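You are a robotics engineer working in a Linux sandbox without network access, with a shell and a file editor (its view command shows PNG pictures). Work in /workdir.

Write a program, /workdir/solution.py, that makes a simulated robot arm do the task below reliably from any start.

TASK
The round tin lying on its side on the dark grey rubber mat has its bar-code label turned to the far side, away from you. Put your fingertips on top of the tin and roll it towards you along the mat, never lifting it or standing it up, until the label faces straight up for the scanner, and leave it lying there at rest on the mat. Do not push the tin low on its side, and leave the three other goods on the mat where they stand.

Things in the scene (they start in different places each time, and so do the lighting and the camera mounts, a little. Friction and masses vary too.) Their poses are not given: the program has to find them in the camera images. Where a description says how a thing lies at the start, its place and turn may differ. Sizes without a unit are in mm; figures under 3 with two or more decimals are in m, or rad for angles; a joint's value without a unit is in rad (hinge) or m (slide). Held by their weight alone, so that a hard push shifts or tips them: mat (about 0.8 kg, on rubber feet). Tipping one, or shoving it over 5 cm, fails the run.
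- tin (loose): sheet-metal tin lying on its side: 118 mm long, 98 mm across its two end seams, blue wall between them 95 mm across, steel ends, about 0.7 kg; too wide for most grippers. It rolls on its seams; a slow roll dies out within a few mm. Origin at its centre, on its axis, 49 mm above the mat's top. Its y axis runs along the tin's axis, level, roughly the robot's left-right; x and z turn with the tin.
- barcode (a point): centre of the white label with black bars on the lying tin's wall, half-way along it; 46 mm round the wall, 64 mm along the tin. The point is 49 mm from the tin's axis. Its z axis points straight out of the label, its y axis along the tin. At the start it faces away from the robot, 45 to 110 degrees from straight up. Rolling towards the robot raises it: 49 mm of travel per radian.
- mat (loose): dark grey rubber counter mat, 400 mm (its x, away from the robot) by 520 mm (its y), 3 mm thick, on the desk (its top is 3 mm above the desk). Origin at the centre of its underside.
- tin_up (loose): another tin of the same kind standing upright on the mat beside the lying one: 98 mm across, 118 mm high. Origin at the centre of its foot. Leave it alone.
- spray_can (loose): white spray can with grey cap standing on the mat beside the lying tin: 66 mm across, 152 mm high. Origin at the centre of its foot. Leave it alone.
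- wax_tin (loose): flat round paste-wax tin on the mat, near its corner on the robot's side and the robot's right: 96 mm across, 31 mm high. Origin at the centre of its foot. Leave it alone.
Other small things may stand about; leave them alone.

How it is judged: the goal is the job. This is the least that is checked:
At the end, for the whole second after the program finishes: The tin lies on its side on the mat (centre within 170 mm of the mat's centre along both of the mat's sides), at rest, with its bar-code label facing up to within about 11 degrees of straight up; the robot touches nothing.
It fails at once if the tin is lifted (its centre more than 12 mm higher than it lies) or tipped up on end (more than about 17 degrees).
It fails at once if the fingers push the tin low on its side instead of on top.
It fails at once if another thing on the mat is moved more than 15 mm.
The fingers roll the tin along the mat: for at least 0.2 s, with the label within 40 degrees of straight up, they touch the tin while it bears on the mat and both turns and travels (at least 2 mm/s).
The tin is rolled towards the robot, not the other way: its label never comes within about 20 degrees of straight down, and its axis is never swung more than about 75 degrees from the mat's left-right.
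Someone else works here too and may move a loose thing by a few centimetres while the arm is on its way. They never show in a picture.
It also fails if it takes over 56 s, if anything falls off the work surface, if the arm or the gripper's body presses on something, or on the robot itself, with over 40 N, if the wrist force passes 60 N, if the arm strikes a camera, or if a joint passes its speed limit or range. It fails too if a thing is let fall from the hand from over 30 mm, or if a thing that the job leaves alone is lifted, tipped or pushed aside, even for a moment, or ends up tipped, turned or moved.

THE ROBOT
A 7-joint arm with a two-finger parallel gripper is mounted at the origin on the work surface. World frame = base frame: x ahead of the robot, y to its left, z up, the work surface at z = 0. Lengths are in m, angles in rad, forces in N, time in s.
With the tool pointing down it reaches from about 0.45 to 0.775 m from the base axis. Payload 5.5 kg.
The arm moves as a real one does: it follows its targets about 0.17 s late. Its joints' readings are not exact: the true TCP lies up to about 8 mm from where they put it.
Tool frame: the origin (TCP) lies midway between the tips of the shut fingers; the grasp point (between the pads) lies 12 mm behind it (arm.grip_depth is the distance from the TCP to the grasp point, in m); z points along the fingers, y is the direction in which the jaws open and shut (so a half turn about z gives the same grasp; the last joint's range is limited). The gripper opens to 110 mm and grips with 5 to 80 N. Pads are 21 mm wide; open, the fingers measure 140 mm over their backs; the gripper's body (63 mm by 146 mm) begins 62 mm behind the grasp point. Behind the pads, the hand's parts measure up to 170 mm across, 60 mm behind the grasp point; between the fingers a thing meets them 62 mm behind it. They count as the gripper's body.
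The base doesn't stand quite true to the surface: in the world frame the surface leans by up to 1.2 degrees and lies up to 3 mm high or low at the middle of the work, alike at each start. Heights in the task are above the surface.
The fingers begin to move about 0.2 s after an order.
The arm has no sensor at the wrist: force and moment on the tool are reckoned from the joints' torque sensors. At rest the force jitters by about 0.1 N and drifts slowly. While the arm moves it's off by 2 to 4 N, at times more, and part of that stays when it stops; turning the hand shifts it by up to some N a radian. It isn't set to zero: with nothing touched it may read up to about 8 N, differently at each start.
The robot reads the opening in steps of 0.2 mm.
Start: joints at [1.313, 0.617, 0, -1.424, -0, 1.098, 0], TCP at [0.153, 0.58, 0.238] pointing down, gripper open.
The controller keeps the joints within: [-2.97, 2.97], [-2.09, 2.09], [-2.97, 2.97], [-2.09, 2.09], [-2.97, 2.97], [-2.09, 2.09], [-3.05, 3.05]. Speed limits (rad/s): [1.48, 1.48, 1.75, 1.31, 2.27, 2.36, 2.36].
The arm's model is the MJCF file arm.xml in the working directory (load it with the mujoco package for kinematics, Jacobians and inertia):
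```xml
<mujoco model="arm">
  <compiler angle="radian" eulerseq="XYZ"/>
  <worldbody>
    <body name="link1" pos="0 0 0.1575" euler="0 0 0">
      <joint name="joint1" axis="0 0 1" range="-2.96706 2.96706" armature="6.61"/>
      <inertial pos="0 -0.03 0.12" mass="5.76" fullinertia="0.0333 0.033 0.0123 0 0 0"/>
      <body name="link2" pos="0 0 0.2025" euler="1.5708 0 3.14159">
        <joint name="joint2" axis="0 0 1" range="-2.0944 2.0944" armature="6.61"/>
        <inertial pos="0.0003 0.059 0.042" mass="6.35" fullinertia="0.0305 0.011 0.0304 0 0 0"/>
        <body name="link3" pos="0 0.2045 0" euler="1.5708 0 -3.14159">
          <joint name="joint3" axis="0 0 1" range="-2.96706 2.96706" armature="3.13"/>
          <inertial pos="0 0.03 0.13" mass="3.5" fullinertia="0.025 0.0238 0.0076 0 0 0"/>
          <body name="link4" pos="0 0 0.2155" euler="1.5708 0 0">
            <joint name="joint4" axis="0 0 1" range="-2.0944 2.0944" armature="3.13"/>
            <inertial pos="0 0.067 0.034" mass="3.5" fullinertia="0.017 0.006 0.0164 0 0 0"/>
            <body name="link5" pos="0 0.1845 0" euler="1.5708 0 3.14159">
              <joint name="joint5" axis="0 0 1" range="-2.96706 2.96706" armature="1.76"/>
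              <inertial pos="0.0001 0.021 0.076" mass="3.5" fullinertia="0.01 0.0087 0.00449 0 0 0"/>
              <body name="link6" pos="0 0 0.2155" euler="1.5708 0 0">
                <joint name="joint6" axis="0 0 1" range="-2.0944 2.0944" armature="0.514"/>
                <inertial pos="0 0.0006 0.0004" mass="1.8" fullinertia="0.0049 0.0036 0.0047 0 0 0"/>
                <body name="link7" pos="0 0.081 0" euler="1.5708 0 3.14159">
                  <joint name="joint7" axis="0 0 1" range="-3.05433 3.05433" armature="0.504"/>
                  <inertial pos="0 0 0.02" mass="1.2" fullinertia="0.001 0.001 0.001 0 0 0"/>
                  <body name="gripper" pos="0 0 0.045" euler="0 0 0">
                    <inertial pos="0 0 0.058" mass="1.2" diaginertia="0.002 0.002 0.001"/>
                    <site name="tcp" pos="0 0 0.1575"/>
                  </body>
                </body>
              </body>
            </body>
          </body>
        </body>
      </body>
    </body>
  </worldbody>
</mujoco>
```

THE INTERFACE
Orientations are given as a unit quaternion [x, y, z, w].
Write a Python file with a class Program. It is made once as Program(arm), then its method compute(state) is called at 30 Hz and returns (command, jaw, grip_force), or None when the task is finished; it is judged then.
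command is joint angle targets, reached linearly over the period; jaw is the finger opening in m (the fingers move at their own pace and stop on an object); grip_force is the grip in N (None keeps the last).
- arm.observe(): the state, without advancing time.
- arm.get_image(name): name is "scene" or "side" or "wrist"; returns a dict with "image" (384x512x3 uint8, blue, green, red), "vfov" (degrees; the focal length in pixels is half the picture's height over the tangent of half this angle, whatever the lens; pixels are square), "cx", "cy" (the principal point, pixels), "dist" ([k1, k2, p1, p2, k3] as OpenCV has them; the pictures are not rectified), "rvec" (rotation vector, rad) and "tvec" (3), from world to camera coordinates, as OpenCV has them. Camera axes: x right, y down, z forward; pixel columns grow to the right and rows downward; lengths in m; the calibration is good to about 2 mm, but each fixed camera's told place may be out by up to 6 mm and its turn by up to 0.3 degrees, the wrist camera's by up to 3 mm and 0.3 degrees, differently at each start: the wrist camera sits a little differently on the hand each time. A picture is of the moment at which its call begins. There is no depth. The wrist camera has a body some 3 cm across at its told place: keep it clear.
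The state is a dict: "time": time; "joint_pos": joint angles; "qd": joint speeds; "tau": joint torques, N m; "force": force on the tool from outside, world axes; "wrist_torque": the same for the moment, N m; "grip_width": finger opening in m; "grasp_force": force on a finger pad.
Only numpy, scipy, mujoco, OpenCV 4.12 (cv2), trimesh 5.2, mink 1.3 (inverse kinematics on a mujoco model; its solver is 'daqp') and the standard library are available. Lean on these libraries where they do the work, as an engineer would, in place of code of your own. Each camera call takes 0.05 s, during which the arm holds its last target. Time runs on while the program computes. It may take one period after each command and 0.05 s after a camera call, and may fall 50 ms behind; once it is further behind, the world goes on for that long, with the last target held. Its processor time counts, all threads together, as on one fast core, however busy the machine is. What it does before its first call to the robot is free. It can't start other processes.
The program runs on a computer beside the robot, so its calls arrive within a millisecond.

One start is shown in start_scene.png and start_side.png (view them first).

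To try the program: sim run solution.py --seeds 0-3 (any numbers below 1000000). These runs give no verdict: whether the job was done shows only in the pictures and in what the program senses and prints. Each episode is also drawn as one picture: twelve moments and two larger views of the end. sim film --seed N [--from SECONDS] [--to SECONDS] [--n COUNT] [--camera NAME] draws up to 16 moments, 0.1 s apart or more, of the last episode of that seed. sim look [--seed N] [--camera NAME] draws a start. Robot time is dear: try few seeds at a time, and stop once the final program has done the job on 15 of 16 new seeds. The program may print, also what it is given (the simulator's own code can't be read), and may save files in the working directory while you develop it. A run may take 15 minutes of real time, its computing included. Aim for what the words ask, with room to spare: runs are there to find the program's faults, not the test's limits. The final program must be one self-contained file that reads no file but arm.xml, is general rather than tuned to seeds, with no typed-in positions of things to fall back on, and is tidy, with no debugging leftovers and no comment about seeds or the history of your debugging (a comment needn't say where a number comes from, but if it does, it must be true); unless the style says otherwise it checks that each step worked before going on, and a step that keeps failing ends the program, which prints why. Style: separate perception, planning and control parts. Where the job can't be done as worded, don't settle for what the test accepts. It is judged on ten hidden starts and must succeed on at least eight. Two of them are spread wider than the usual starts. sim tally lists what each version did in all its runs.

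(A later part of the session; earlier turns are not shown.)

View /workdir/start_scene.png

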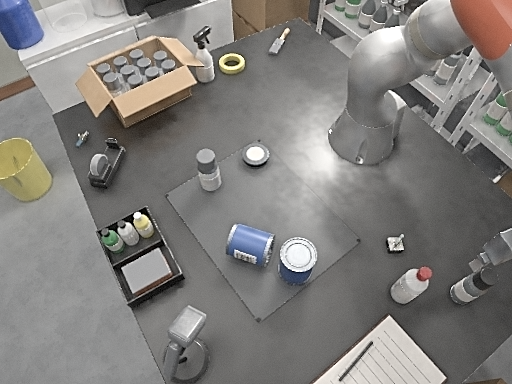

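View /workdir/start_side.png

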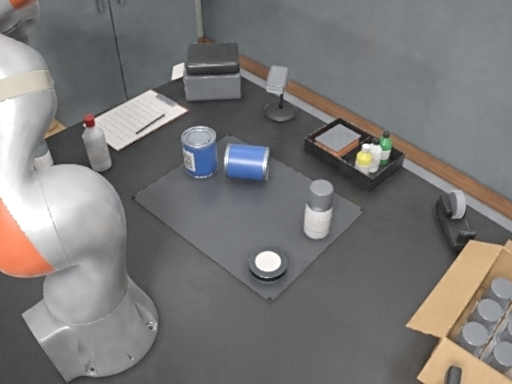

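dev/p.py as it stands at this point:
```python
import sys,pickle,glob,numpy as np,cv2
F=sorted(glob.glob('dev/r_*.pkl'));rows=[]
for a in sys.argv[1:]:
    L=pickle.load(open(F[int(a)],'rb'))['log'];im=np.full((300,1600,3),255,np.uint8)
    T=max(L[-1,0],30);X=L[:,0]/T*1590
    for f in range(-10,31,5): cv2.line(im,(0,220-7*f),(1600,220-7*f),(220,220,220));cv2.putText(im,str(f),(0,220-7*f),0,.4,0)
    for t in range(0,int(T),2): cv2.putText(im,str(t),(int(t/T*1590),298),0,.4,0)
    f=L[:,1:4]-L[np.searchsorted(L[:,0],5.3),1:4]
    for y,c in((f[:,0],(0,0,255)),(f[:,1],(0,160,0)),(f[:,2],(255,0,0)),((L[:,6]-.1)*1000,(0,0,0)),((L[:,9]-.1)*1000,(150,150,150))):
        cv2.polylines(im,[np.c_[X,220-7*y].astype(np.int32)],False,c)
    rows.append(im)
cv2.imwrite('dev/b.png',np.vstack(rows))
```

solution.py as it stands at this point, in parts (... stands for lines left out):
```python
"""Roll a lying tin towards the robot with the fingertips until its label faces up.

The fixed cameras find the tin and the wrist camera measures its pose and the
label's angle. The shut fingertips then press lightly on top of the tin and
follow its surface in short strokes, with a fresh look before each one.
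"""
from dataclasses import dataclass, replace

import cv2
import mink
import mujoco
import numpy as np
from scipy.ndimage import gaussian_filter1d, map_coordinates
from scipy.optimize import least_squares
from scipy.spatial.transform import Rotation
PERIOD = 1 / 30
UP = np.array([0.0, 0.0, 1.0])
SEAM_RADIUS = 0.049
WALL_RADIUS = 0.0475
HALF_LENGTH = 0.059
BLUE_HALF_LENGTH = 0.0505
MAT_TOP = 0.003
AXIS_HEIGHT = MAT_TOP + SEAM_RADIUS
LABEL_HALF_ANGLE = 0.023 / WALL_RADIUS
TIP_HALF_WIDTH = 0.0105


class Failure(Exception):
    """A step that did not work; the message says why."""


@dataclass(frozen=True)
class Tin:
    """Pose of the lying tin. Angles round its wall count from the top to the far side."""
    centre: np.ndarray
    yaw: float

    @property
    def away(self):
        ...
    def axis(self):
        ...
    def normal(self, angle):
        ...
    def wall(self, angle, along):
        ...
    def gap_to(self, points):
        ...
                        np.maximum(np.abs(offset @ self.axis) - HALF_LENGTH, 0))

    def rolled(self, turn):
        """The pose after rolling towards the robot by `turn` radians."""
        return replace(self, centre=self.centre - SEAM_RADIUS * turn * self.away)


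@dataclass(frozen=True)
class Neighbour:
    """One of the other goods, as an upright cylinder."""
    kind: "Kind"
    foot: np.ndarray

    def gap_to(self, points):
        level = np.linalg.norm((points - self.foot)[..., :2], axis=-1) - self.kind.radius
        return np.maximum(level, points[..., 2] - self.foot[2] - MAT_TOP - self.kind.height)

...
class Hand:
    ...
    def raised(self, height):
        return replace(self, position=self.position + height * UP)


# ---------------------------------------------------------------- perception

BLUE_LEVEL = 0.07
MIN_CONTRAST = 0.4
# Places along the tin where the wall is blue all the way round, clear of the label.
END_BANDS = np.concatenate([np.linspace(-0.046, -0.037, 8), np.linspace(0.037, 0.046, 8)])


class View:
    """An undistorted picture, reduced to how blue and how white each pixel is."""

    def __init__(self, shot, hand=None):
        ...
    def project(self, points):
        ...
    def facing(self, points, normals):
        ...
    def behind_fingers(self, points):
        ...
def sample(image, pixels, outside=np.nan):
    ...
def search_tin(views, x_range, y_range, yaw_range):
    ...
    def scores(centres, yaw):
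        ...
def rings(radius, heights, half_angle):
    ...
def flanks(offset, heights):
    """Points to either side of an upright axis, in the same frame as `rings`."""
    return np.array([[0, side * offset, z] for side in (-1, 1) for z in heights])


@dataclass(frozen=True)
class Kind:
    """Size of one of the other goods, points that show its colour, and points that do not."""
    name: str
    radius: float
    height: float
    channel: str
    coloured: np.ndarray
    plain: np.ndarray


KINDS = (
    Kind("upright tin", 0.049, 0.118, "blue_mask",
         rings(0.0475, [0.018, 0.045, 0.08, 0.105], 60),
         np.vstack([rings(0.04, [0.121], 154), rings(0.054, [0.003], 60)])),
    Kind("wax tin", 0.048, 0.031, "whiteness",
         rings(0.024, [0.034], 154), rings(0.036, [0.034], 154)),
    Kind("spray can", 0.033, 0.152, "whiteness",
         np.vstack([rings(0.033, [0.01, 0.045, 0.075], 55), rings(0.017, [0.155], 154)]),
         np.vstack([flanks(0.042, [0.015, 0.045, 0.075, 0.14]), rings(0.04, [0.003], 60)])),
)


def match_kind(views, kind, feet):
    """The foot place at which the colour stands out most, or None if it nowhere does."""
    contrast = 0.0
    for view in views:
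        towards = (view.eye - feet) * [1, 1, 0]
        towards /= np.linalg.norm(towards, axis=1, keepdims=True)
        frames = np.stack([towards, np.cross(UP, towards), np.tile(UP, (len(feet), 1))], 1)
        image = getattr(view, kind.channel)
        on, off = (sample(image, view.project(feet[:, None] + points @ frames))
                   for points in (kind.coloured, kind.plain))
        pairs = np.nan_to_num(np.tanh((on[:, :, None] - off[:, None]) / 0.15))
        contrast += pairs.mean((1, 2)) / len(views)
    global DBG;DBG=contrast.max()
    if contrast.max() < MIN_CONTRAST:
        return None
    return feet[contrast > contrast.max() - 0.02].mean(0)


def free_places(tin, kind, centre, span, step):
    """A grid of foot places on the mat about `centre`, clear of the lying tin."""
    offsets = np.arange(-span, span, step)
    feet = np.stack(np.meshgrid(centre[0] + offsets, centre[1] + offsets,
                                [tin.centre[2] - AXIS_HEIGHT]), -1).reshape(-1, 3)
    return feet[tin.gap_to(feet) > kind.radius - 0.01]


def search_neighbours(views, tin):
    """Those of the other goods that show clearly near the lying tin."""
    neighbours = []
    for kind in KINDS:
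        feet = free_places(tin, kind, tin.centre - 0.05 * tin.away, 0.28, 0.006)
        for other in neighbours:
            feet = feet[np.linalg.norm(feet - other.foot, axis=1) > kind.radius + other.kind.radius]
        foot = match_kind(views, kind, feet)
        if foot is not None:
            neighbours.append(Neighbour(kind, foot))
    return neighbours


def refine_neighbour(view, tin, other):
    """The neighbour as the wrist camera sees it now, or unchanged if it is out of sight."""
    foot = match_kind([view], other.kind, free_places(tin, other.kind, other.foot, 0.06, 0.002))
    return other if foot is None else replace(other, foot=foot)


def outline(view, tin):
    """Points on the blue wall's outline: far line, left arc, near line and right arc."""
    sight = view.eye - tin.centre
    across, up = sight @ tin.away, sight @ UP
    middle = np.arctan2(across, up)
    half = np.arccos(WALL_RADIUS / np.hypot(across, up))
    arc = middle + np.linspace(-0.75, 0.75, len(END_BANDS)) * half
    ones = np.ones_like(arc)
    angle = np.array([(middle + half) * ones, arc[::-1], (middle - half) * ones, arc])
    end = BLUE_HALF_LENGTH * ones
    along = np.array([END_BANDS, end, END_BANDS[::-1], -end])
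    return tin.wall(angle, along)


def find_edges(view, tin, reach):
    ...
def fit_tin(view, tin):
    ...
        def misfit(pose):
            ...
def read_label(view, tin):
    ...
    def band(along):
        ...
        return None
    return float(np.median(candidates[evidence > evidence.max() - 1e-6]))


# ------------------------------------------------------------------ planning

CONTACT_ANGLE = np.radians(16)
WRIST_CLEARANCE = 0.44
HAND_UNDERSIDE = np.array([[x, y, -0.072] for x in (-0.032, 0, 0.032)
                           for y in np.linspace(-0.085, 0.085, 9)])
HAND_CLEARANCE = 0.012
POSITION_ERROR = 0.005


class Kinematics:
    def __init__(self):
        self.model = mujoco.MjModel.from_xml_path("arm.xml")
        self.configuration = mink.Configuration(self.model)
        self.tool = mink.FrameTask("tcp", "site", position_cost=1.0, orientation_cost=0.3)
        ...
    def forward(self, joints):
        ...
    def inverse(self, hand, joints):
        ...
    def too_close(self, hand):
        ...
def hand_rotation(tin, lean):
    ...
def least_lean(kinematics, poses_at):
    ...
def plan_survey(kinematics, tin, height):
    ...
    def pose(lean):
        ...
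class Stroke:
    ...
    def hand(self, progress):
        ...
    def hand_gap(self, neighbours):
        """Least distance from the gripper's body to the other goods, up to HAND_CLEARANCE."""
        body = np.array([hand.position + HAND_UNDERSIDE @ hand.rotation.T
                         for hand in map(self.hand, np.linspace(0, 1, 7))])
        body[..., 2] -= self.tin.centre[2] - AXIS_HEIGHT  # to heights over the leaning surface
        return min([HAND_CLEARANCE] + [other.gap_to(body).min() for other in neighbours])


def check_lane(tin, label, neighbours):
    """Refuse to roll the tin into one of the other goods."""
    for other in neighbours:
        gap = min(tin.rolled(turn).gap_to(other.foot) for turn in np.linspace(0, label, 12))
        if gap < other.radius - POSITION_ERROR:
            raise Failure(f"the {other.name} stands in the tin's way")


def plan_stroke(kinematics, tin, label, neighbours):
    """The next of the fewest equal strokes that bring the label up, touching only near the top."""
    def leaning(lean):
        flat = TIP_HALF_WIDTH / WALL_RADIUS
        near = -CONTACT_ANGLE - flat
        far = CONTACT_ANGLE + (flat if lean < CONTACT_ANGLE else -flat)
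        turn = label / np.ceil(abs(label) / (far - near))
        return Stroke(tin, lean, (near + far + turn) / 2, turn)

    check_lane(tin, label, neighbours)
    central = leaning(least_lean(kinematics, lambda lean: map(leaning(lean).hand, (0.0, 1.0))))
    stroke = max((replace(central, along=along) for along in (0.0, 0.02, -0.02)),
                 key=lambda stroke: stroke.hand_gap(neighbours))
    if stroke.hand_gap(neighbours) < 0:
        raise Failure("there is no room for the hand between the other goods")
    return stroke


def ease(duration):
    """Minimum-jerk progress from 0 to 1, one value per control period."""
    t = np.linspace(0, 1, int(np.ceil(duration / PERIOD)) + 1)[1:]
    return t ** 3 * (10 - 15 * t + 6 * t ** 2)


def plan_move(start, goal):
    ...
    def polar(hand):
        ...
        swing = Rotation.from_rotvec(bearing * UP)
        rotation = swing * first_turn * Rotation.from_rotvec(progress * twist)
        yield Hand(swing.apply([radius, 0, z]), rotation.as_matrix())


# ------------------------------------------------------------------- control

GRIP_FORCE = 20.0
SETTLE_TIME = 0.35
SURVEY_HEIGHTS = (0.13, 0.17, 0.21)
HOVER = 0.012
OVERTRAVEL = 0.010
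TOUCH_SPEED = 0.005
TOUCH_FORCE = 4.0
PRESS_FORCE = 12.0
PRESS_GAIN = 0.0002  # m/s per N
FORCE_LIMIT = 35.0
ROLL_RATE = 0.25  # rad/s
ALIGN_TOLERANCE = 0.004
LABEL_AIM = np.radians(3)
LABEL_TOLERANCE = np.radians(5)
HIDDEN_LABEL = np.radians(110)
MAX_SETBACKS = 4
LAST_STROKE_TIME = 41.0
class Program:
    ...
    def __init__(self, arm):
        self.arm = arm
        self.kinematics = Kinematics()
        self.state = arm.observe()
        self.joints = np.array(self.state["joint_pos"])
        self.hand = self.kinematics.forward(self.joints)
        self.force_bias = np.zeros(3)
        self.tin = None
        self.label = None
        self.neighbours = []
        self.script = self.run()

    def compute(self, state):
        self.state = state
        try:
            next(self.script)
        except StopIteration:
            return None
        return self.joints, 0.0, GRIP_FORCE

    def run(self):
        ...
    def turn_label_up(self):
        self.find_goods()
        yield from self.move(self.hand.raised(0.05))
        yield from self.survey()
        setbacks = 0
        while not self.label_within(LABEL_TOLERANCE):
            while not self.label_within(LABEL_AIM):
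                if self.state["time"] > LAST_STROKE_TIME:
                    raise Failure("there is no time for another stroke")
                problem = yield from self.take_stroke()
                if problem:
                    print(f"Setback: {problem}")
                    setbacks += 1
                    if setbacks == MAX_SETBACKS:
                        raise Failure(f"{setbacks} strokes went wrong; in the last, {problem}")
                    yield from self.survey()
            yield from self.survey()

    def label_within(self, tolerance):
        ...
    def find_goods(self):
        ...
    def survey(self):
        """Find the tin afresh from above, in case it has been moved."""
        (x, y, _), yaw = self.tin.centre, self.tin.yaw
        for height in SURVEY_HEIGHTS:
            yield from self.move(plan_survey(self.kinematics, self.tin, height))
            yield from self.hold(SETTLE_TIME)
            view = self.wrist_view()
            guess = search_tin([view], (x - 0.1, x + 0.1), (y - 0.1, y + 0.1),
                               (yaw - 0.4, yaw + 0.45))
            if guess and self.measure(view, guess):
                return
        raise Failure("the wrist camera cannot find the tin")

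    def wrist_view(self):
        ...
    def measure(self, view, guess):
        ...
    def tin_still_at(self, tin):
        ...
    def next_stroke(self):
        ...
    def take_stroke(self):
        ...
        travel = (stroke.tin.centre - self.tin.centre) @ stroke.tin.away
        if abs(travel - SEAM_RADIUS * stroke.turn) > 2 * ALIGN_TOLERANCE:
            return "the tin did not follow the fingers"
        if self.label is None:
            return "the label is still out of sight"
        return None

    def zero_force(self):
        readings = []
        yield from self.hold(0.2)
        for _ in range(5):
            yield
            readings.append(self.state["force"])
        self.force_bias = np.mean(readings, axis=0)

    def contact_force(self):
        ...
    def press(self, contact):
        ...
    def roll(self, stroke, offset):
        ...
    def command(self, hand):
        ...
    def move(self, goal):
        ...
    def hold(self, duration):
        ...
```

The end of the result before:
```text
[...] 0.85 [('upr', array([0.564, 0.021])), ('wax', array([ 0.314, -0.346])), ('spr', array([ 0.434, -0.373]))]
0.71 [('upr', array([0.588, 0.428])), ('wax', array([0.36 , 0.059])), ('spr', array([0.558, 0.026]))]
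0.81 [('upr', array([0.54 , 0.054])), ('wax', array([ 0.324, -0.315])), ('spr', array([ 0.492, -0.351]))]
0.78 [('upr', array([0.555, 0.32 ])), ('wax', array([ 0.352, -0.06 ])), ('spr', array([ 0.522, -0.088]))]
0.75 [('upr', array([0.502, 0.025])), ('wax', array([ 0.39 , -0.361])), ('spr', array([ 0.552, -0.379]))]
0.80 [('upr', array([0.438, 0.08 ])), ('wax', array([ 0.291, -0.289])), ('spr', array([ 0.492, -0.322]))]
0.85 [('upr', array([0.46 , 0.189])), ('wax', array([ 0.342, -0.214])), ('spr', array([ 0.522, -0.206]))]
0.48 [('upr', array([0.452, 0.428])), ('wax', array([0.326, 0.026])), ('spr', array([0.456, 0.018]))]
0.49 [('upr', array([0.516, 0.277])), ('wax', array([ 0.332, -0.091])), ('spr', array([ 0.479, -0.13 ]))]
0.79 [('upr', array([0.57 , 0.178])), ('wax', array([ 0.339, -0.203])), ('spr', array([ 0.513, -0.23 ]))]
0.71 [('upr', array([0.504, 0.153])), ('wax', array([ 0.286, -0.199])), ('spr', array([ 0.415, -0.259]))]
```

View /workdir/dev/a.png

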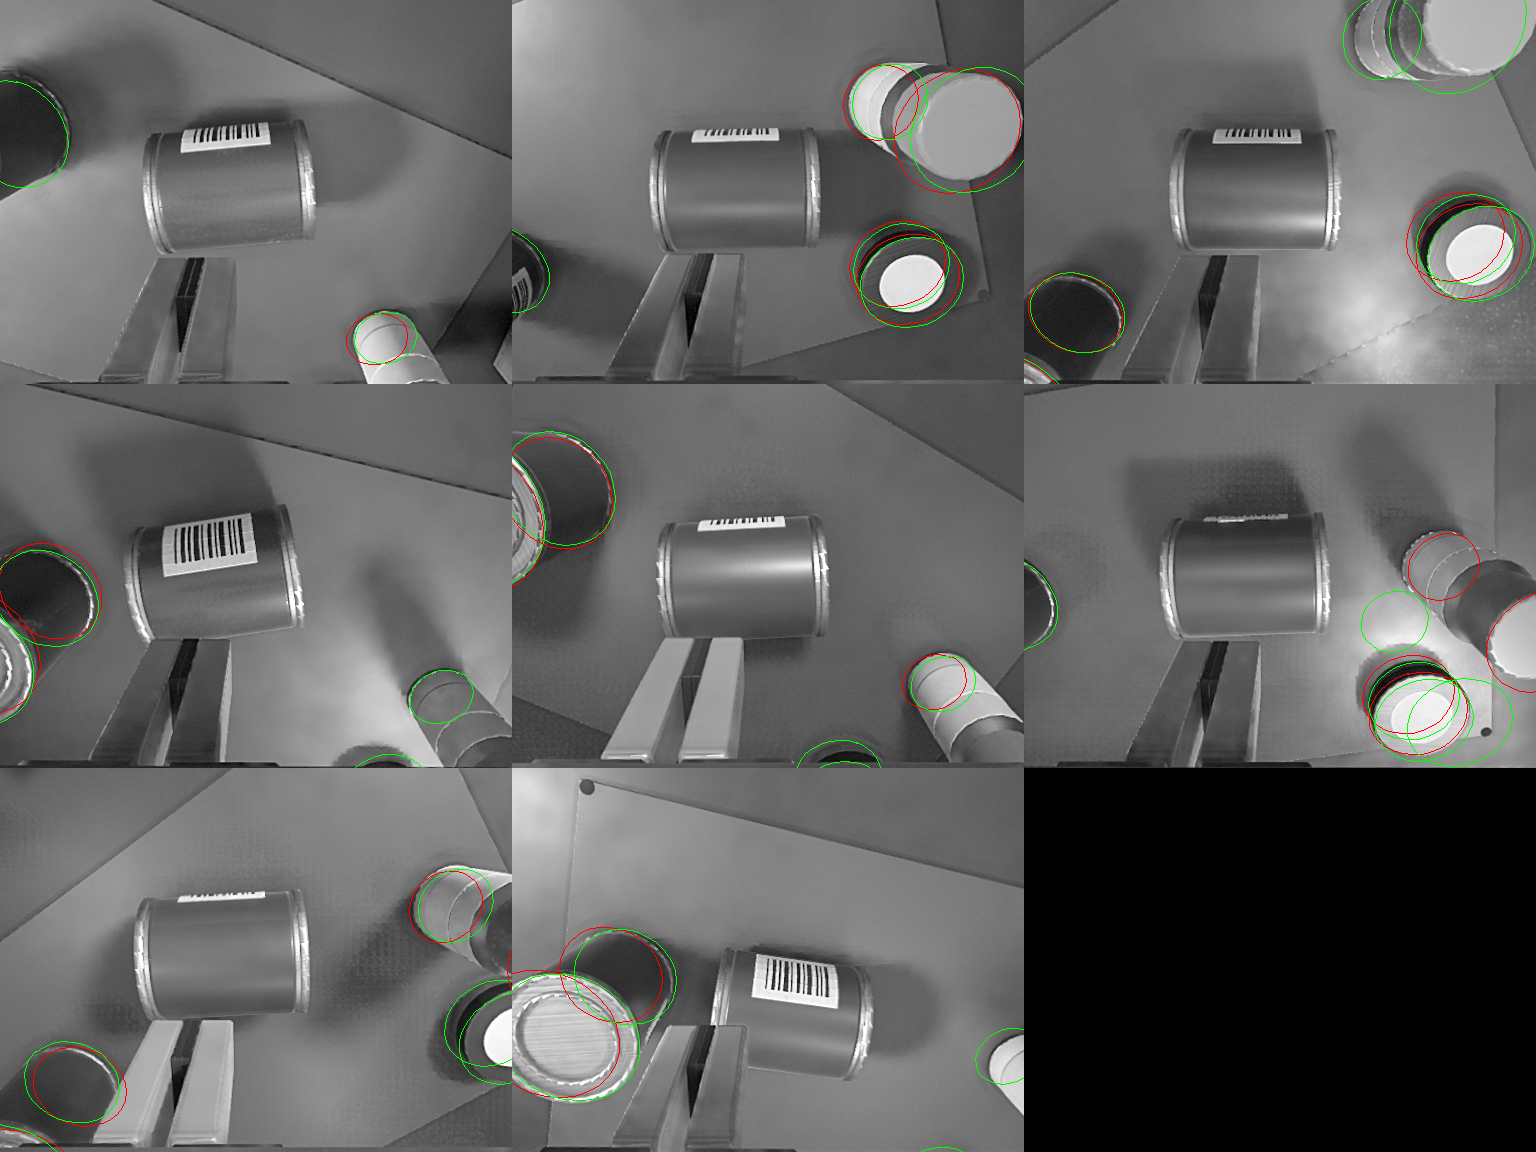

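```bash
cd /workdir; python - <<'E'
s=open('solution.py').read()
def rep(a,b):
    global s
    assert s.count(a)==1,a
    s=s.replace(a,b)
rep("    global DBG;DBG=contrast.max()\n","")
rep("MIN_CONTRAST = 0.4\n","")
rep("def match_kind(views, kind, feet):","def match_kind(views, kind, feet, least_contrast):")
rep("< MIN_CONTRAST","< least_contrast")
rep("match_kind(views, kind, feet)\n","match_kind(views, kind, feet, 0.4)\n")
rep("rings(0.04, [0.003], 60)","rings(0.037, [0.003], 60)")
a=s.index("def refine_neighbour");b=s.index("def outline")
s=s[:a]+'''def refine_neighbour(view, tin, other):
    """The neighbour as the wrist camera sees it now. A large shift needs a clear match."""
    for span, step, least_contrast in ((0.06, 0.003, 0.85), (0.016, 0.002, 0.5)):
        feet = free_places(tin, other.kind, other.foot, span, step)
        foot = match_kind([view], other.kind, feet, least_contrast) if len(feet) else None
        if foot is not None:
            return replace(other, foot=foot)
    return other


'''+s[b:]
# move Kind beside Neighbour
a=s.index("@dataclass(frozen=True)\nclass Kind");b=s.index("KINDS = (")
k=s[a:b];s=s[:a]+s[b:]
rep("@dataclass(frozen=True)\nclass Neighbour",k+"@dataclass(frozen=True)\nclass Neighbour")
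rep('kind: "Kind"','kind: Kind')
rep('''self.centre - SEAM_RADIUS * turn * self.away)
''','''self.centre - SEAM_RADIUS * turn * self.away)

    def swung(self, angle):
        """The pose after turning on the spot about the vertical."""
        return replace(self, yaw=self.yaw + angle)
''')
rep("        body[..., 2] -= self.tin.centre[2] - AXIS_HEIGHT  # to heights over the leaning surface\n","")
rep('''[tin.centre[2] - AXIS_HEIGHT]), -1)''','''[tin.centre[2] - AXIS_HEIGHT]), -1)''')
a=s.index("def check_lane");b=s.index("def plan_stroke")
s=s[:a]+s[b:]
rep("    check_lane(tin, label, neighbours)\n","")
rep("POSITION_ERROR = 0.005\n","""LANE_TIGHT = 0.008
LANE_ROOMY = 0.018
SWING_OPENING = 0.09
SWING_SKEW = np.radians(35)
MAX_YAW = np.radians(55)
""")
rep("def ease(duration):",'''def least_gap(poses, neighbours):
    """Least distance from the tin, in any of the poses, to the other goods, up to LANE_ROOMY."""
    return min([LANE_ROOMY] + [tin.gap_to(other.foot) - other.kind.radius
                               for tin in poses for other in neighbours])


def lane_gap(tin, label, neighbours):
    return least_gap([tin.rolled(turn) for turn in np.linspace(0, label, 12)], neighbours)


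@dataclass(frozen=True)
class Swing:
    """Spread fingertips, set askew across the top of the tin, turning it on the spot by `angle`.

    Each tip rests just behind the top of the end it drives, so its weight helps the turn.
    """
    tin: Tin
    angle: float

    def hand(self, progress):
        off_top = SWING_OPENING / 2 * np.sin(SWING_SKEW) - TIP_HALF_WIDTH * np.cos(SWING_SKEW)
        askew = self.tin.swung(progress * self.angle - np.sign(self.angle) * SWING_SKEW)
        return Hand(self.tin.centre + np.sqrt(WALL_RADIUS ** 2 - off_top ** 2) * UP,
                    hand_rotation(askew, 0.0))


def plan_swing(kinematics, tin, label, neighbours):
    """The smallest swing that opens a tight lane, or None if none is needed or none helps."""
    def room(angle):
        turning = [tin.swung(part) for part in np.linspace(0, angle, 8)]
        if least_gap(turning, neighbours) < POSITION_ERROR:
            return -np.inf
        return lane_gap(tin.swung(angle), label, neighbours)

    straight = lane_gap(tin, label, neighbours)
    if straight >= LANE_TIGHT:
        return None
    angles = [side * size for size in np.radians(np.arange(8, 57, 4)) for side in (1, -1)]
    swing = Swing(tin, max((angle for angle in angles if abs(tin.yaw + angle) < MAX_YAW), key=room))
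    if room(swing.angle) < straight + POSITION_ERROR or kinematics.too_close(swing.hand(0)):
        return None
    return swing


def ease(duration):''')
rep("LANE_TIGHT = 0.008","POSITION_ERROR = 0.003\nLANE_TIGHT = 0.008")
rep("so its weight helps","so the press helps")
rep("WRIST_CLEARANCE = 0.44","WRIST_CLEARANCE = 0.435")
# control
rep("        self.force_bias = np.zeros(3)\n","        self.opening = 0.0\n        self.force_bias = np.zeros(3)\n")
rep("return self.joints, 0.0, GRIP_FORCE","return self.joints, self.opening, GRIP_FORCE")
rep("GRIP_FORCE = 20.0","GRIP_FORCE = 40.0")
rep("PRESS_FORCE = 12.0\n","ROLL_FORCE = 12.0\nSWING_FORCE = 16.0\n")
rep("ROLL_RATE = 0.25  # rad/s","TURN_RATE = 0.25  # rad/s")
rep('''            if guess and self.measure(view, guess):
''','''            if guess and self.measure(view, guess):
                self.neighbours = [refine_neighbour(view, self.tin, other)
                                   for other in self.neighbours]
''')
rep("problem = yield from self.take_stroke()","problem = yield from self.advance()")
rep("{setbacks} strokes went wrong","{setbacks} tries went wrong")
a=s.index("    # Rolling");b=s.index("    def zero_force")
s=s[:a]+'''    # Touching. These steps return what went wrong, if anything.

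    def turn_to_go(self):
        return HIDDEN_LABEL if self.label is None else self.label

    def advance(self):
        """Take a close look, then roll one stroke, or swing the tin if its way is not free."""
        stroke = plan_stroke(self.kinematics, self.tin, self.turn_to_go(), self.neighbours)
        yield from self.move(stroke.hand(0).raised(HOVER))
        yield from self.hold(SETTLE_TIME)
        if not self.measure(self.wrist_view(), stroke.tin):
            return "the tin was not under the fingers"
        if self.label_within(LABEL_AIM):
            return None
        scene = (self.tin, self.turn_to_go(), self.neighbours)
        swing = plan_swing(self.kinematics, *scene)
        if swing:
            return (yield from self.swing(swing))
        if lane_gap(*scene) < -POSITION_ERROR:
            raise Failure("other goods block the tin's way, and no swing clears them")
        return (yield from self.roll(plan_stroke(self.kinematics, *scene)))

    def roll(self, stroke):
        offset = yield from self.press(stroke.hand(0), ROLL_FORCE)
        if offset is None:
            return "the fingers did not come to rest on the tin"
        if not self.tin_still_at(stroke.tin):
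            yield from self.move(self.hand.raised(HOVER))
            return "the tin moved as the fingers came down"
        yield from self.follow(stroke, stroke.turn, offset, ROLL_FORCE)
        yield from self.hold(SETTLE_TIME)
        if not self.measure(self.wrist_view(), stroke.tin.rolled(stroke.turn)):
            return "the tin did not end where the stroke should leave it"
        travel = (stroke.tin.centre - self.tin.centre) @ stroke.tin.away
        if abs(travel - SEAM_RADIUS * stroke.turn) > 2 * ALIGN_TOLERANCE:
            return "the tin did not follow the fingers"
        if self.label is None:
            return "the label is still out of sight"
        return None

    def swing(self, swing):
        print(f"The way is not free: swinging the tin by {np.degrees(swing.angle):.0f} degrees")
        self.opening = SWING_OPENING
        offset = yield from self.press(swing.hand(0), SWING_FORCE)
        if offset is not None:
            yield from self.follow(swing, swing.angle, offset, SWING_FORCE)
            self.tin = swing.tin.swung(swing.angle)
        self.opening = 0.0
        yield from self.survey()
        if (self.tin.yaw - swing.tin.yaw) / swing.angle < 0.5:
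            return "the tin did not swing with the fingers"
        return None

'''+s[b:]
a=s.index("    def press");b=s.index("    # Moving")
s=s[:a]+'''    def press(self, contact, force):
        """Come down on the tin. Returns the height over `contact` at which the force holds.

        If it does not hold, the hand rises again and None is returned.
        """
        yield from self.move(contact.raised(HOVER))
        yield from self.zero_force()
        offset, steady = HOVER, 0
        for _ in self.hold(6.0):
            pressure = self.contact_force()[2]
            steady = steady + 1 if abs(pressure - force) < 4 else 0
            if steady == 8:
                return offset
            speed = TOUCH_SPEED if pressure < TOUCH_FORCE else PRESS_GAIN * (force - pressure)
            offset -= speed * PERIOD
            if offset < -OVERTRAVEL:
                break
            yield self.command(contact.raised(offset))
        yield from self.move(contact.raised(HOVER))
        return None

    def follow(self, path, angle, offset, force):
        """Follow a path to rest and let go, keeping the press and yielding along the tin's axis."""
        shift = offset * UP
        for progress in np.append(ease(0.8 + abs(angle) / TURN_RATE), np.ones(8)):
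            felt = self.contact_force()
            excess = (felt[2] - force) * UP + (felt @ path.tin.axis) * path.tin.axis
            shift = shift + PRESS_GAIN * PERIOD * excess
            hand = path.hand(progress)
            yield self.command(replace(hand, position=hand.position + shift))
        yield from self.move(self.hand.raised(HOVER))

'''+s[b:]
rep("follow its surface in short strokes, with a fresh look before each one.\n","follow its surface in short strokes, with a fresh look before each one. If\nother goods stand in the way, the tin is first swung to roll past them.\n")
open('solution.py','w').write(s)
t=open('dev/tail.py').read()
a=t.index("    def roll(");b=t.index("    def compute")
t=t[:a]+'''    def follow(s,p,angle,off,f):
        print('  %s lean %.0f turn %.1f along %.2f off %.1f'%(type(p).__name__,np.degrees(getattr(p,'lean',0)),np.degrees(angle),getattr(p,'along',0),off*1e3))
        yield from super().follow(p,angle,off,f)
    def survey(s):
        yield from super().survey()
        print('   ',[(o.kind.name[:3],(o.foot[:2]*1e3).round().tolist(),round(1e3*(s.tin.gap_to(o.foot)-o.kind.radius))) for o in s.neighbours],'lane %.0f'%(1e3*lane_gap(s.tin,s.turn_to_go(),s.neighbours)))
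'''+t[b:]
open('dev/tail.py','w').write(t)
E
cat solution.py dev/tail.py > dev/run.py; sim run dev/run.py --seeds 2065,2031; python dev/p.py -2 -1
```

View /workdir/dev/b.png

```text
seed 2065: ran (39.78 s, 0.28 s of it while the program computed)
  peaks (forces smoothed over 0.04 s; joint_speed as a share of its limit): {'wrist_N': 30.33, 'joint_speed': 0.54}
  printed:
      t=5.5 [ 469.8 -208.2   50.5] 18.6 86.0 coarse [ 460. -210.   52.] 17 nb 2
        [('wax', [365.0, -302.0], 33), ('spr', [535.0, -323.0], 37)] lane -41
      t=7.1 [ 470.2 -208.3   53.4] 18.1 86.0 
    The way is not free: swinging the tin by -40 degrees
      Swing lean 0 turn -40.0 along 0.00 off -1.8
      t=18.1 [ 483.4 -210.1   51.1] -17.4 62.5 
        [('wax', [366.0, -301.0], 24), ('spr', [536.0, -321.0], 13)] lane 13
      t=19.8 [ 484.  -210.8   52.9] -17.4 62.5 
      t=23.7 [ 484.3 -211.    52.8] -17.3 63.0 
      Stroke lean 0 turn 31.3 along 0.00 off 0.1
      t=27.7 [ 458.7 -203.    52.9] -17.6 31.0 
      t=28.7 [ 458.7 -203.    53.2] -17.2 31.0 
      t=32.6 [ 458.8 -203.    52.9] -17.3 31.5 
      Stroke lean 0 turn 31.0 along 0.00 off -0.1
      t=36.6 [ 433.5 -195.2   53.2] -17.5 0.0 
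      t=38.3 [ 432.6 -194.5   51.7] -17.2 0.0 
        [('wax', [367.0, -301.0], 15), ('spr', [536.0, -322.0], 60)] lane 15
    Done: the label is 0.0 degrees from straight up
    /workdir/dev/r_1799217618057.pkl
seed 2031: ran (48.86 s, 0.36 s of it while the program computed)
  peaks (forces smoothed over 0.04 s; joint_speed as a share of its limit): {'wrist_N': 29.36, 'joint_speed': 0.54}
  printed:
      t=5.2 [ 535.9 -127.8   50.8] 5.5 68.0 coarse [ 520. -130.   52.] 0 nb 3
        [('upr', [535.0, 148.0], 167), ('wax', [411.0, -235.0], 44), ('spr', [609.0, -245.0], 33)] lane -3
      t=6.8 [ 535.6 -127.9   51.8] 5.4 68.0 
    The way is not free: swinging the tin by -16 degrees
      Swing lean 0 turn -16.0 along 0.00 off 1.3
      t=15.6 [ 536.4 -127.4   50.6] -2.0 76.5 
        [('upr', [535.0, 148.0], 167), ('wax', [411.0, -235.0], 42), ('spr', [609.0, -245.0], 29)] lane 5
    Setback: the tin did not swing with the fingers
      t=16.3 [ 536.1 -127.3   50.6] -1.7 76.5 
        [('upr', [535.0, 148.0], 167), ('wax', [411.0, -235.0], 42), ('spr', [608.0, -245.0], 29)] lane 5
      t=18.0 [ 536.4 -127.7   52.2] -1.8 76.5 
    The way is not free: swinging the tin by -8 degrees
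      Swing lean 0 turn -8.0 along 0.00 off 0.8
      t=26.2 [ 537.4 -127.4   50.9] -4.3 80.5 
        [('upr', [535.0, 148.0], 166), ('wax', [412.0, -235.0], 41), ('spr', [609.0, -246.0], 29)] lane 10
    Setback: the tin did not swing with the fingers
      t=27.0 [ 537.1 -127.3   50.6] -4.1 81.0 
        [('upr', [535.0, 148.0], 166), ('wax', [412.0, -235.0], 41), ('spr', [608.0, -246.0], 29)] lane 9
      t=28.7 [ 537.8 -127.8   52.3] -4.2 80.5 
      t=32.0 [ 537.7 -127.8   52. ] -4.4 81.5 
      Stroke lean 0 turn 40.2 along 0.00 off 0.8
      t=36.7 [ 503.3 -125.3   52.3] -4.7 40.5 
      t=37.8 [ 503.4 -125.1   52.4] -4.3 40.0 
      t=41.1 [ 503.5 -125.1   52.1] -4.4 40.5 
      Stroke lean 0 turn 40.0 along 0.00 off 1.0
      t=45.7 [ 469.2 -122.7   52.6] -4.6 0.5 
      t=47.4 [ 468.6 -122.    51.4] -4.4 0.0 
        [('upr', [535.0, 148.0], 166), ('wax', [413.0, -236.0], 11), ('spr', [608.0, -246.0], 80)] lane 11
    Done: the label is 0.0 degrees from straight up
    /workdir/dev/r_1799217631674.pkl
seed 2031 drawn, picture: /workdir/pics/film_34_2031.png
seed 2065 drawn, picture: /workdir/pics/film_34_2065.png
2 run
```

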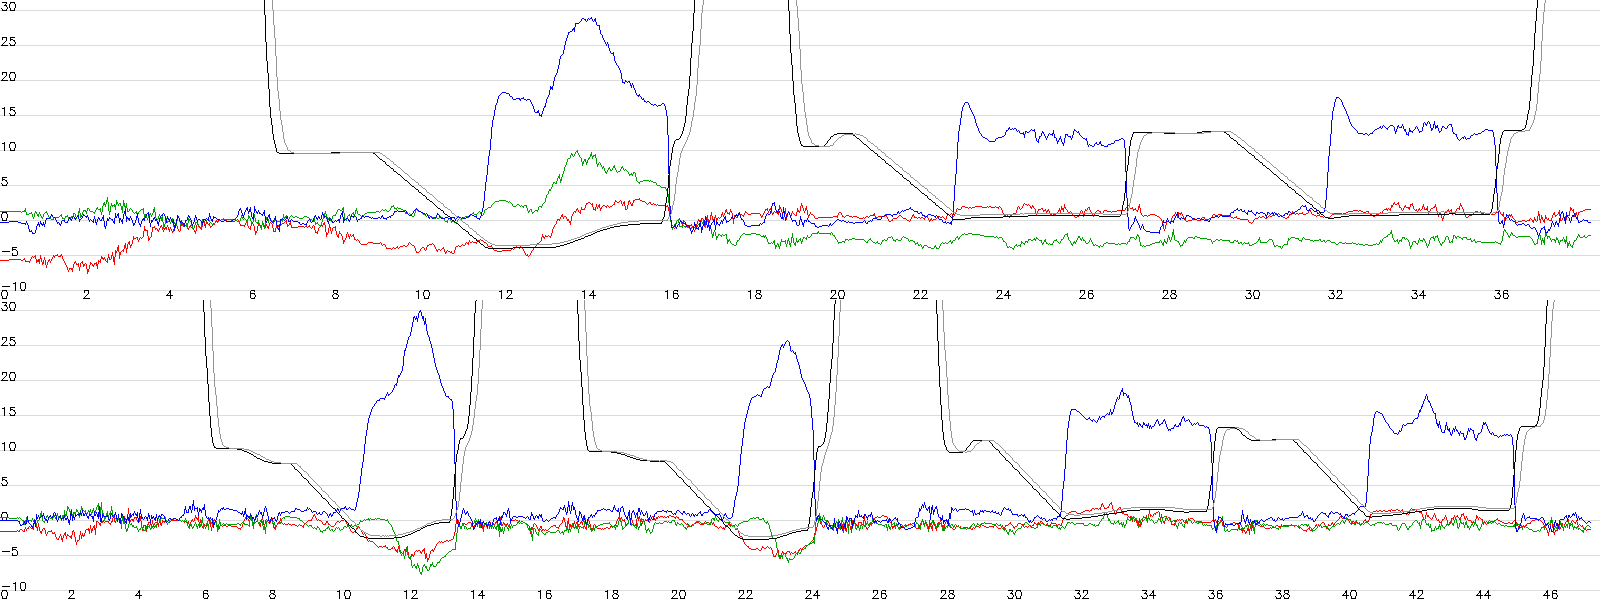

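```bash
cd /workdir; sim film --seed 2065 --camera wrist --from 10.5 --to 17 --n 12;  sim film --seed 2065 --camera side --from 10.5 --to 17 --n 8
```

View /workdir/pics/part_2_2065.png

View /workdir/pics/part_3_2065.png

```text
picture: /workdir/pics/part_2_2065.png
picture: /workdir/pics/part_3_2065.png
```

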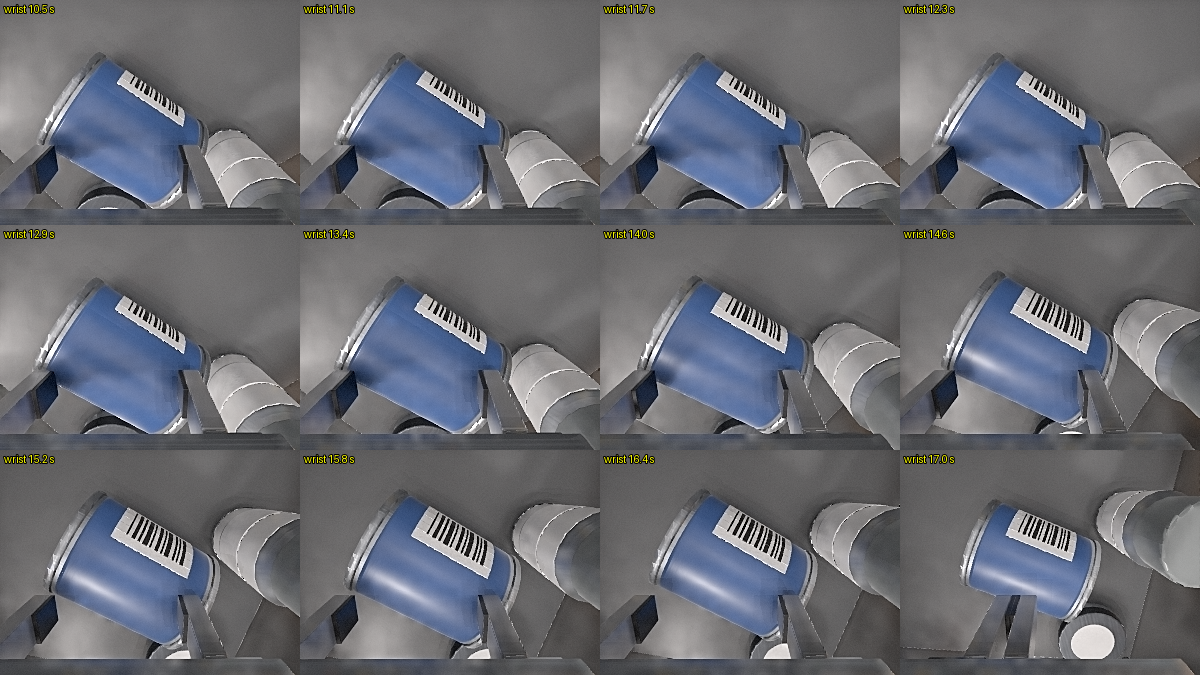

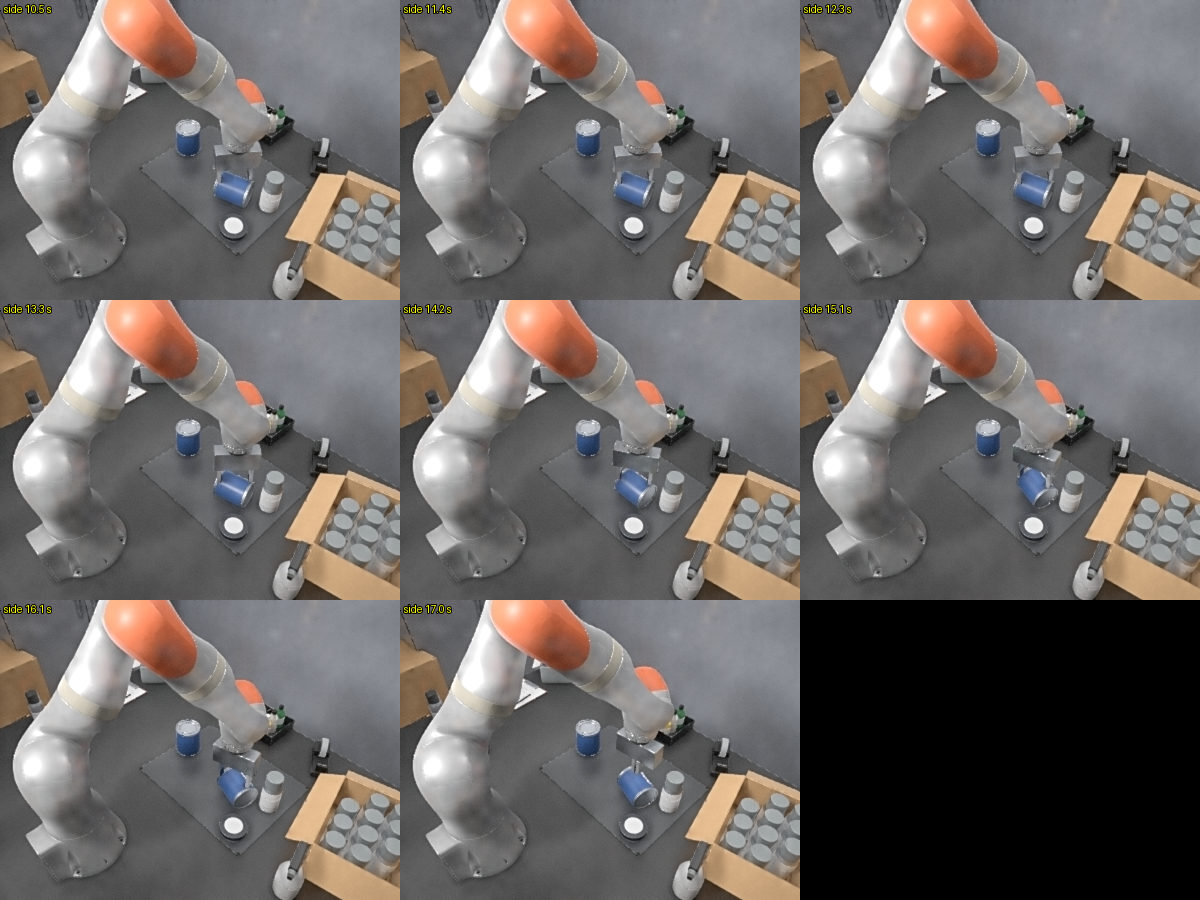

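```bash
cd /workdir; python - <<'E'
s=open('solution.py').read()
def rep(a,b):
    global s
    assert s.count(a)==1,a
    s=s.replace(a,b)
rep('''        if least_gap(turning, neighbours) < POSITION_ERROR:
            return -np.inf
        return lane_gap(tin.swung(angle), label, neighbours)
''','''        return min(least_gap(turning, neighbours), lane_gap(tin.swung(angle), label, neighbours))
''')
rep("if room(swing.angle) < straight + POSITION_ERROR or kinematics.too_close(swing.hand(0)):","if room(swing.angle) < max(straight, 0) + POSITION_ERROR or kinematics.too_close(swing.hand(0)):")
rep("LANE_TIGHT = 0.008","LANE_TIGHT = 0.006")
rep("MAX_YAW =","SWING_SLIP = np.radians(7)\nMAX_YAW =")
rep('''    angle: float

    def hand''','''    angle: float

    @property
    def turn(self):
        """How far the hand turns: the tips slip a little before the tin follows."""
        return self.angle + np.sign(self.angle) * SWING_SLIP

    def hand''')
rep("progress * self.angle - np","progress * self.turn - np")
rep("self.follow(stroke, stroke.turn, offset","self.follow(stroke, offset")
rep("self.follow(swing, swing.angle, offset","self.follow(swing, offset")
rep("def follow(self, path, angle, offset","def follow(self, path, offset")
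rep("abs(angle) / TURN_RATE","abs(path.turn) / TURN_RATE")
rep("FORCE_LIMIT = 35.0","FORCE_LIMIT = 42.0")
rep("SWING_FORCE = 16.0","SWING_FORCE = 14.0")
open('solution.py','w').write(s)
t=open('dev/tail.py').read()
t=t.replace("p,angle,off,f","p,off,f").replace("np.degrees(angle)","np.degrees(p.turn)")
open('dev/tail.py','w').write(t)
E
awk 'length>100' solution.py; cat solution.py dev/tail.py > dev/run.py; sim run dev/run.py --seeds 2031,2074,1000,2027 | grep -v drawn
```

```text
seed 2031: ran (37.69 s, 0.36 s of it while the program computed)
  peaks (forces smoothed over 0.04 s; joint_speed as a share of its limit): {'wrist_N': 29.17, 'joint_speed': 0.54}
  printed:
      t=5.2 [ 535.9 -127.8   50.8] 5.5 68.0 coarse [ 520. -130.   52.] 0 nb 3
        [('upr', [535.0, 148.0], 167), ('wax', [411.0, -235.0], 44), ('spr', [609.0, -245.0], 33)] lane -3
      t=6.8 [ 535.6 -127.9   51.8] 5.4 68.0 
    The way is not free: swinging the tin by -16 degrees
      Swing lean 0 turn -23.0 along 0.00 off 1.4
      t=15.8 [ 535.1 -127.2   51. ] -6.5 80.5 
        [('upr', [535.0, 148.0], 165), ('wax', [412.0, -235.0], 39), ('spr', [609.0, -245.0], 29)] lane 14
      t=17.5 [ 535.8 -127.6   52.4] -6.7 80.5 
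      t=20.9 [ 535.8 -127.6   52. ] -6.8 81.0 
      Stroke lean 0 turn 40.2 along 0.00 off 0.7
      t=25.5 [ 501.2 -123.6   52.4] -7.1 40.5 
      t=26.6 [ 501.4 -123.5   52.5] -6.7 40.0 
      t=29.9 [ 501.5 -123.5   52.2] -6.8 40.0 
      Stroke lean 0 turn 40.0 along 0.00 off 0.9
      t=34.6 [ 467.3 -119.6   52.6] -7.1 0.5 
      t=36.2 [ 466.7 -118.9   51.3] -6.8 0.0 
        [('upr', [535.0, 148.0], 165), ('wax', [413.0, -236.0], 15), ('spr', [609.0, -245.0], 85)] lane 15
    Done: the label is 0.0 degrees from straight up
    /workdir/dev/r_1799217740400.pkl
seed 2074: ran (27.41 s, 0.28 s of it while the program computed)
  peaks (forces smoothed over 0.04 s; joint_speed as a share of its limit): {'wrist_N': 18.6, 'joint_speed': 0.47}
  printed:
      t=4.3 [480.3 147.1  57.6] 3.5 94.0 coarse [470. 140.  52.] 0 nb 3
        [('upr', [494.0, 412.0], 156), ('wax', [313.0, 45.0], 81), ('spr', [449.0, 4.0], 49)] lane 7
      t=5.9 [480.4 146.9  57.1] 3.6 93.5 
      t=9.2 [480.9 146.8  55.8] 4.0 93.5 
      Stroke lean 0 turn 46.8 along 0.00 off 1.0
      t=14.3 [440.7 144.   56.6] 3.8 46.0 
      t=15.4 [440.1 144.   57.3] 3.5 47.0 
      t=19.1 [439.8 144.1  57.2] 3.9 47.5 
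      Stroke lean 8 turn 47.0 along 0.00 off 1.4
      t=24.3 [400.1 141.2  57.2] 3.8 -1.5 
      t=26.0 [399.5 141.7  57.3] 3.6 -1.0 
        [('upr', [494.0, 412.0], 165), ('wax', [312.0, 45.0], 6), ('spr', [449.0, 4.0], 49)] lane 6
    Done: the label is -1.0 degrees from straight up
    /workdir/dev/r_1799217729220.pkl
seed 1000: ran (27.57 s, 0.28 s of it while the program computed)
  peaks (forces smoothed over 0.04 s; joint_speed as a share of its limit): {'wrist_N': 14.79, 'joint_speed': 0.54}
  printed:
      t=5.0 [ 630.4 -116.8   52.6] 16.9 80.5 coarse [ 620. -120.   52.] 11 nb 3
        [('upr', [594.0, 148.0], 156), ('wax', [369.0, -200.0], 177), ('spr', [566.0, -241.0], 31)] lane 9
      t=6.6 [ 630.  -117.    54.2] 17.2 81.0 
      t=10.3 [ 630.2 -117.    54. ] 17.3 81.0 
      Stroke lean 0 turn 40.5 along 0.00 off -1.1
      t=15.0 [ 597.3 -127.8   54.5] 17.4 40.0 
      t=16.1 [ 596.9 -127.6   54.2] 17.4 40.0 
      t=19.8 [ 597.3 -127.6   54.1] 17.4 40.5 
      Stroke lean 0 turn 40.0 along 0.00 off -1.0
      t=24.4 [ 564.7 -138.2   54.6] 17.2 0.5 
      t=26.1 [ 564.7 -137.7   53. ] 17.2 0.0 
        [('upr', [594.0, 148.0], 166), ('wax', [369.0, -200.0], 108), ('spr', [566.0, -233.0], 0)] lane -0
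    Done: the label is 0.0 degrees from straight up
    /workdir/dev/r_1799217729814.pkl
seed 2027: ran (27.66 s, 0.36 s of it while the program computed)
  peaks (forces smoothed over 0.04 s; joint_speed as a share of its limit): {'wrist_N': 15.14, 'joint_speed': 0.52}
  printed:
      t=4.9 [652.5 -36.2  54.5] 0.5 82.0 coarse [660. -30.  52.] 0 nb 3
        [('upr', [516.0, 86.0], 59), ('wax', [384.0, -298.0], 251), ('spr', [516.0, -310.0], 199)] lane 17
      t=6.5 [652.7 -35.9  55.7] 0.3 82.0 
      t=10.3 [652.9 -35.8  55.5] 0.4 82.5 
      Stroke lean 0 turn 41.0 along 0.00 off -1.4
      t=15.0 [617.8 -36.3  56.1] 0.4 41.0 
      t=16.1 [617.4 -36.2  55.8] 0.5 40.5 
      t=19.8 [617.7 -36.1  55.6] 0.5 41.0 
      Stroke lean 0 turn 40.5 along 0.00 off -1.4
      t=24.5 [583.1 -36.6  56.1] 0.4 -0.5 
      t=26.2 [582.8 -36.8  55. ] 0.4 -0.5 
        [('upr', [517.0, 91.0], 22), ('wax', [384.0, -298.0], 204), ('spr', [516.0, -310.0], 182)] lane 18
    Done: the label is -0.5 degrees from straight up
    /workdir/dev/r_1799217731688.pkl
4 run
```

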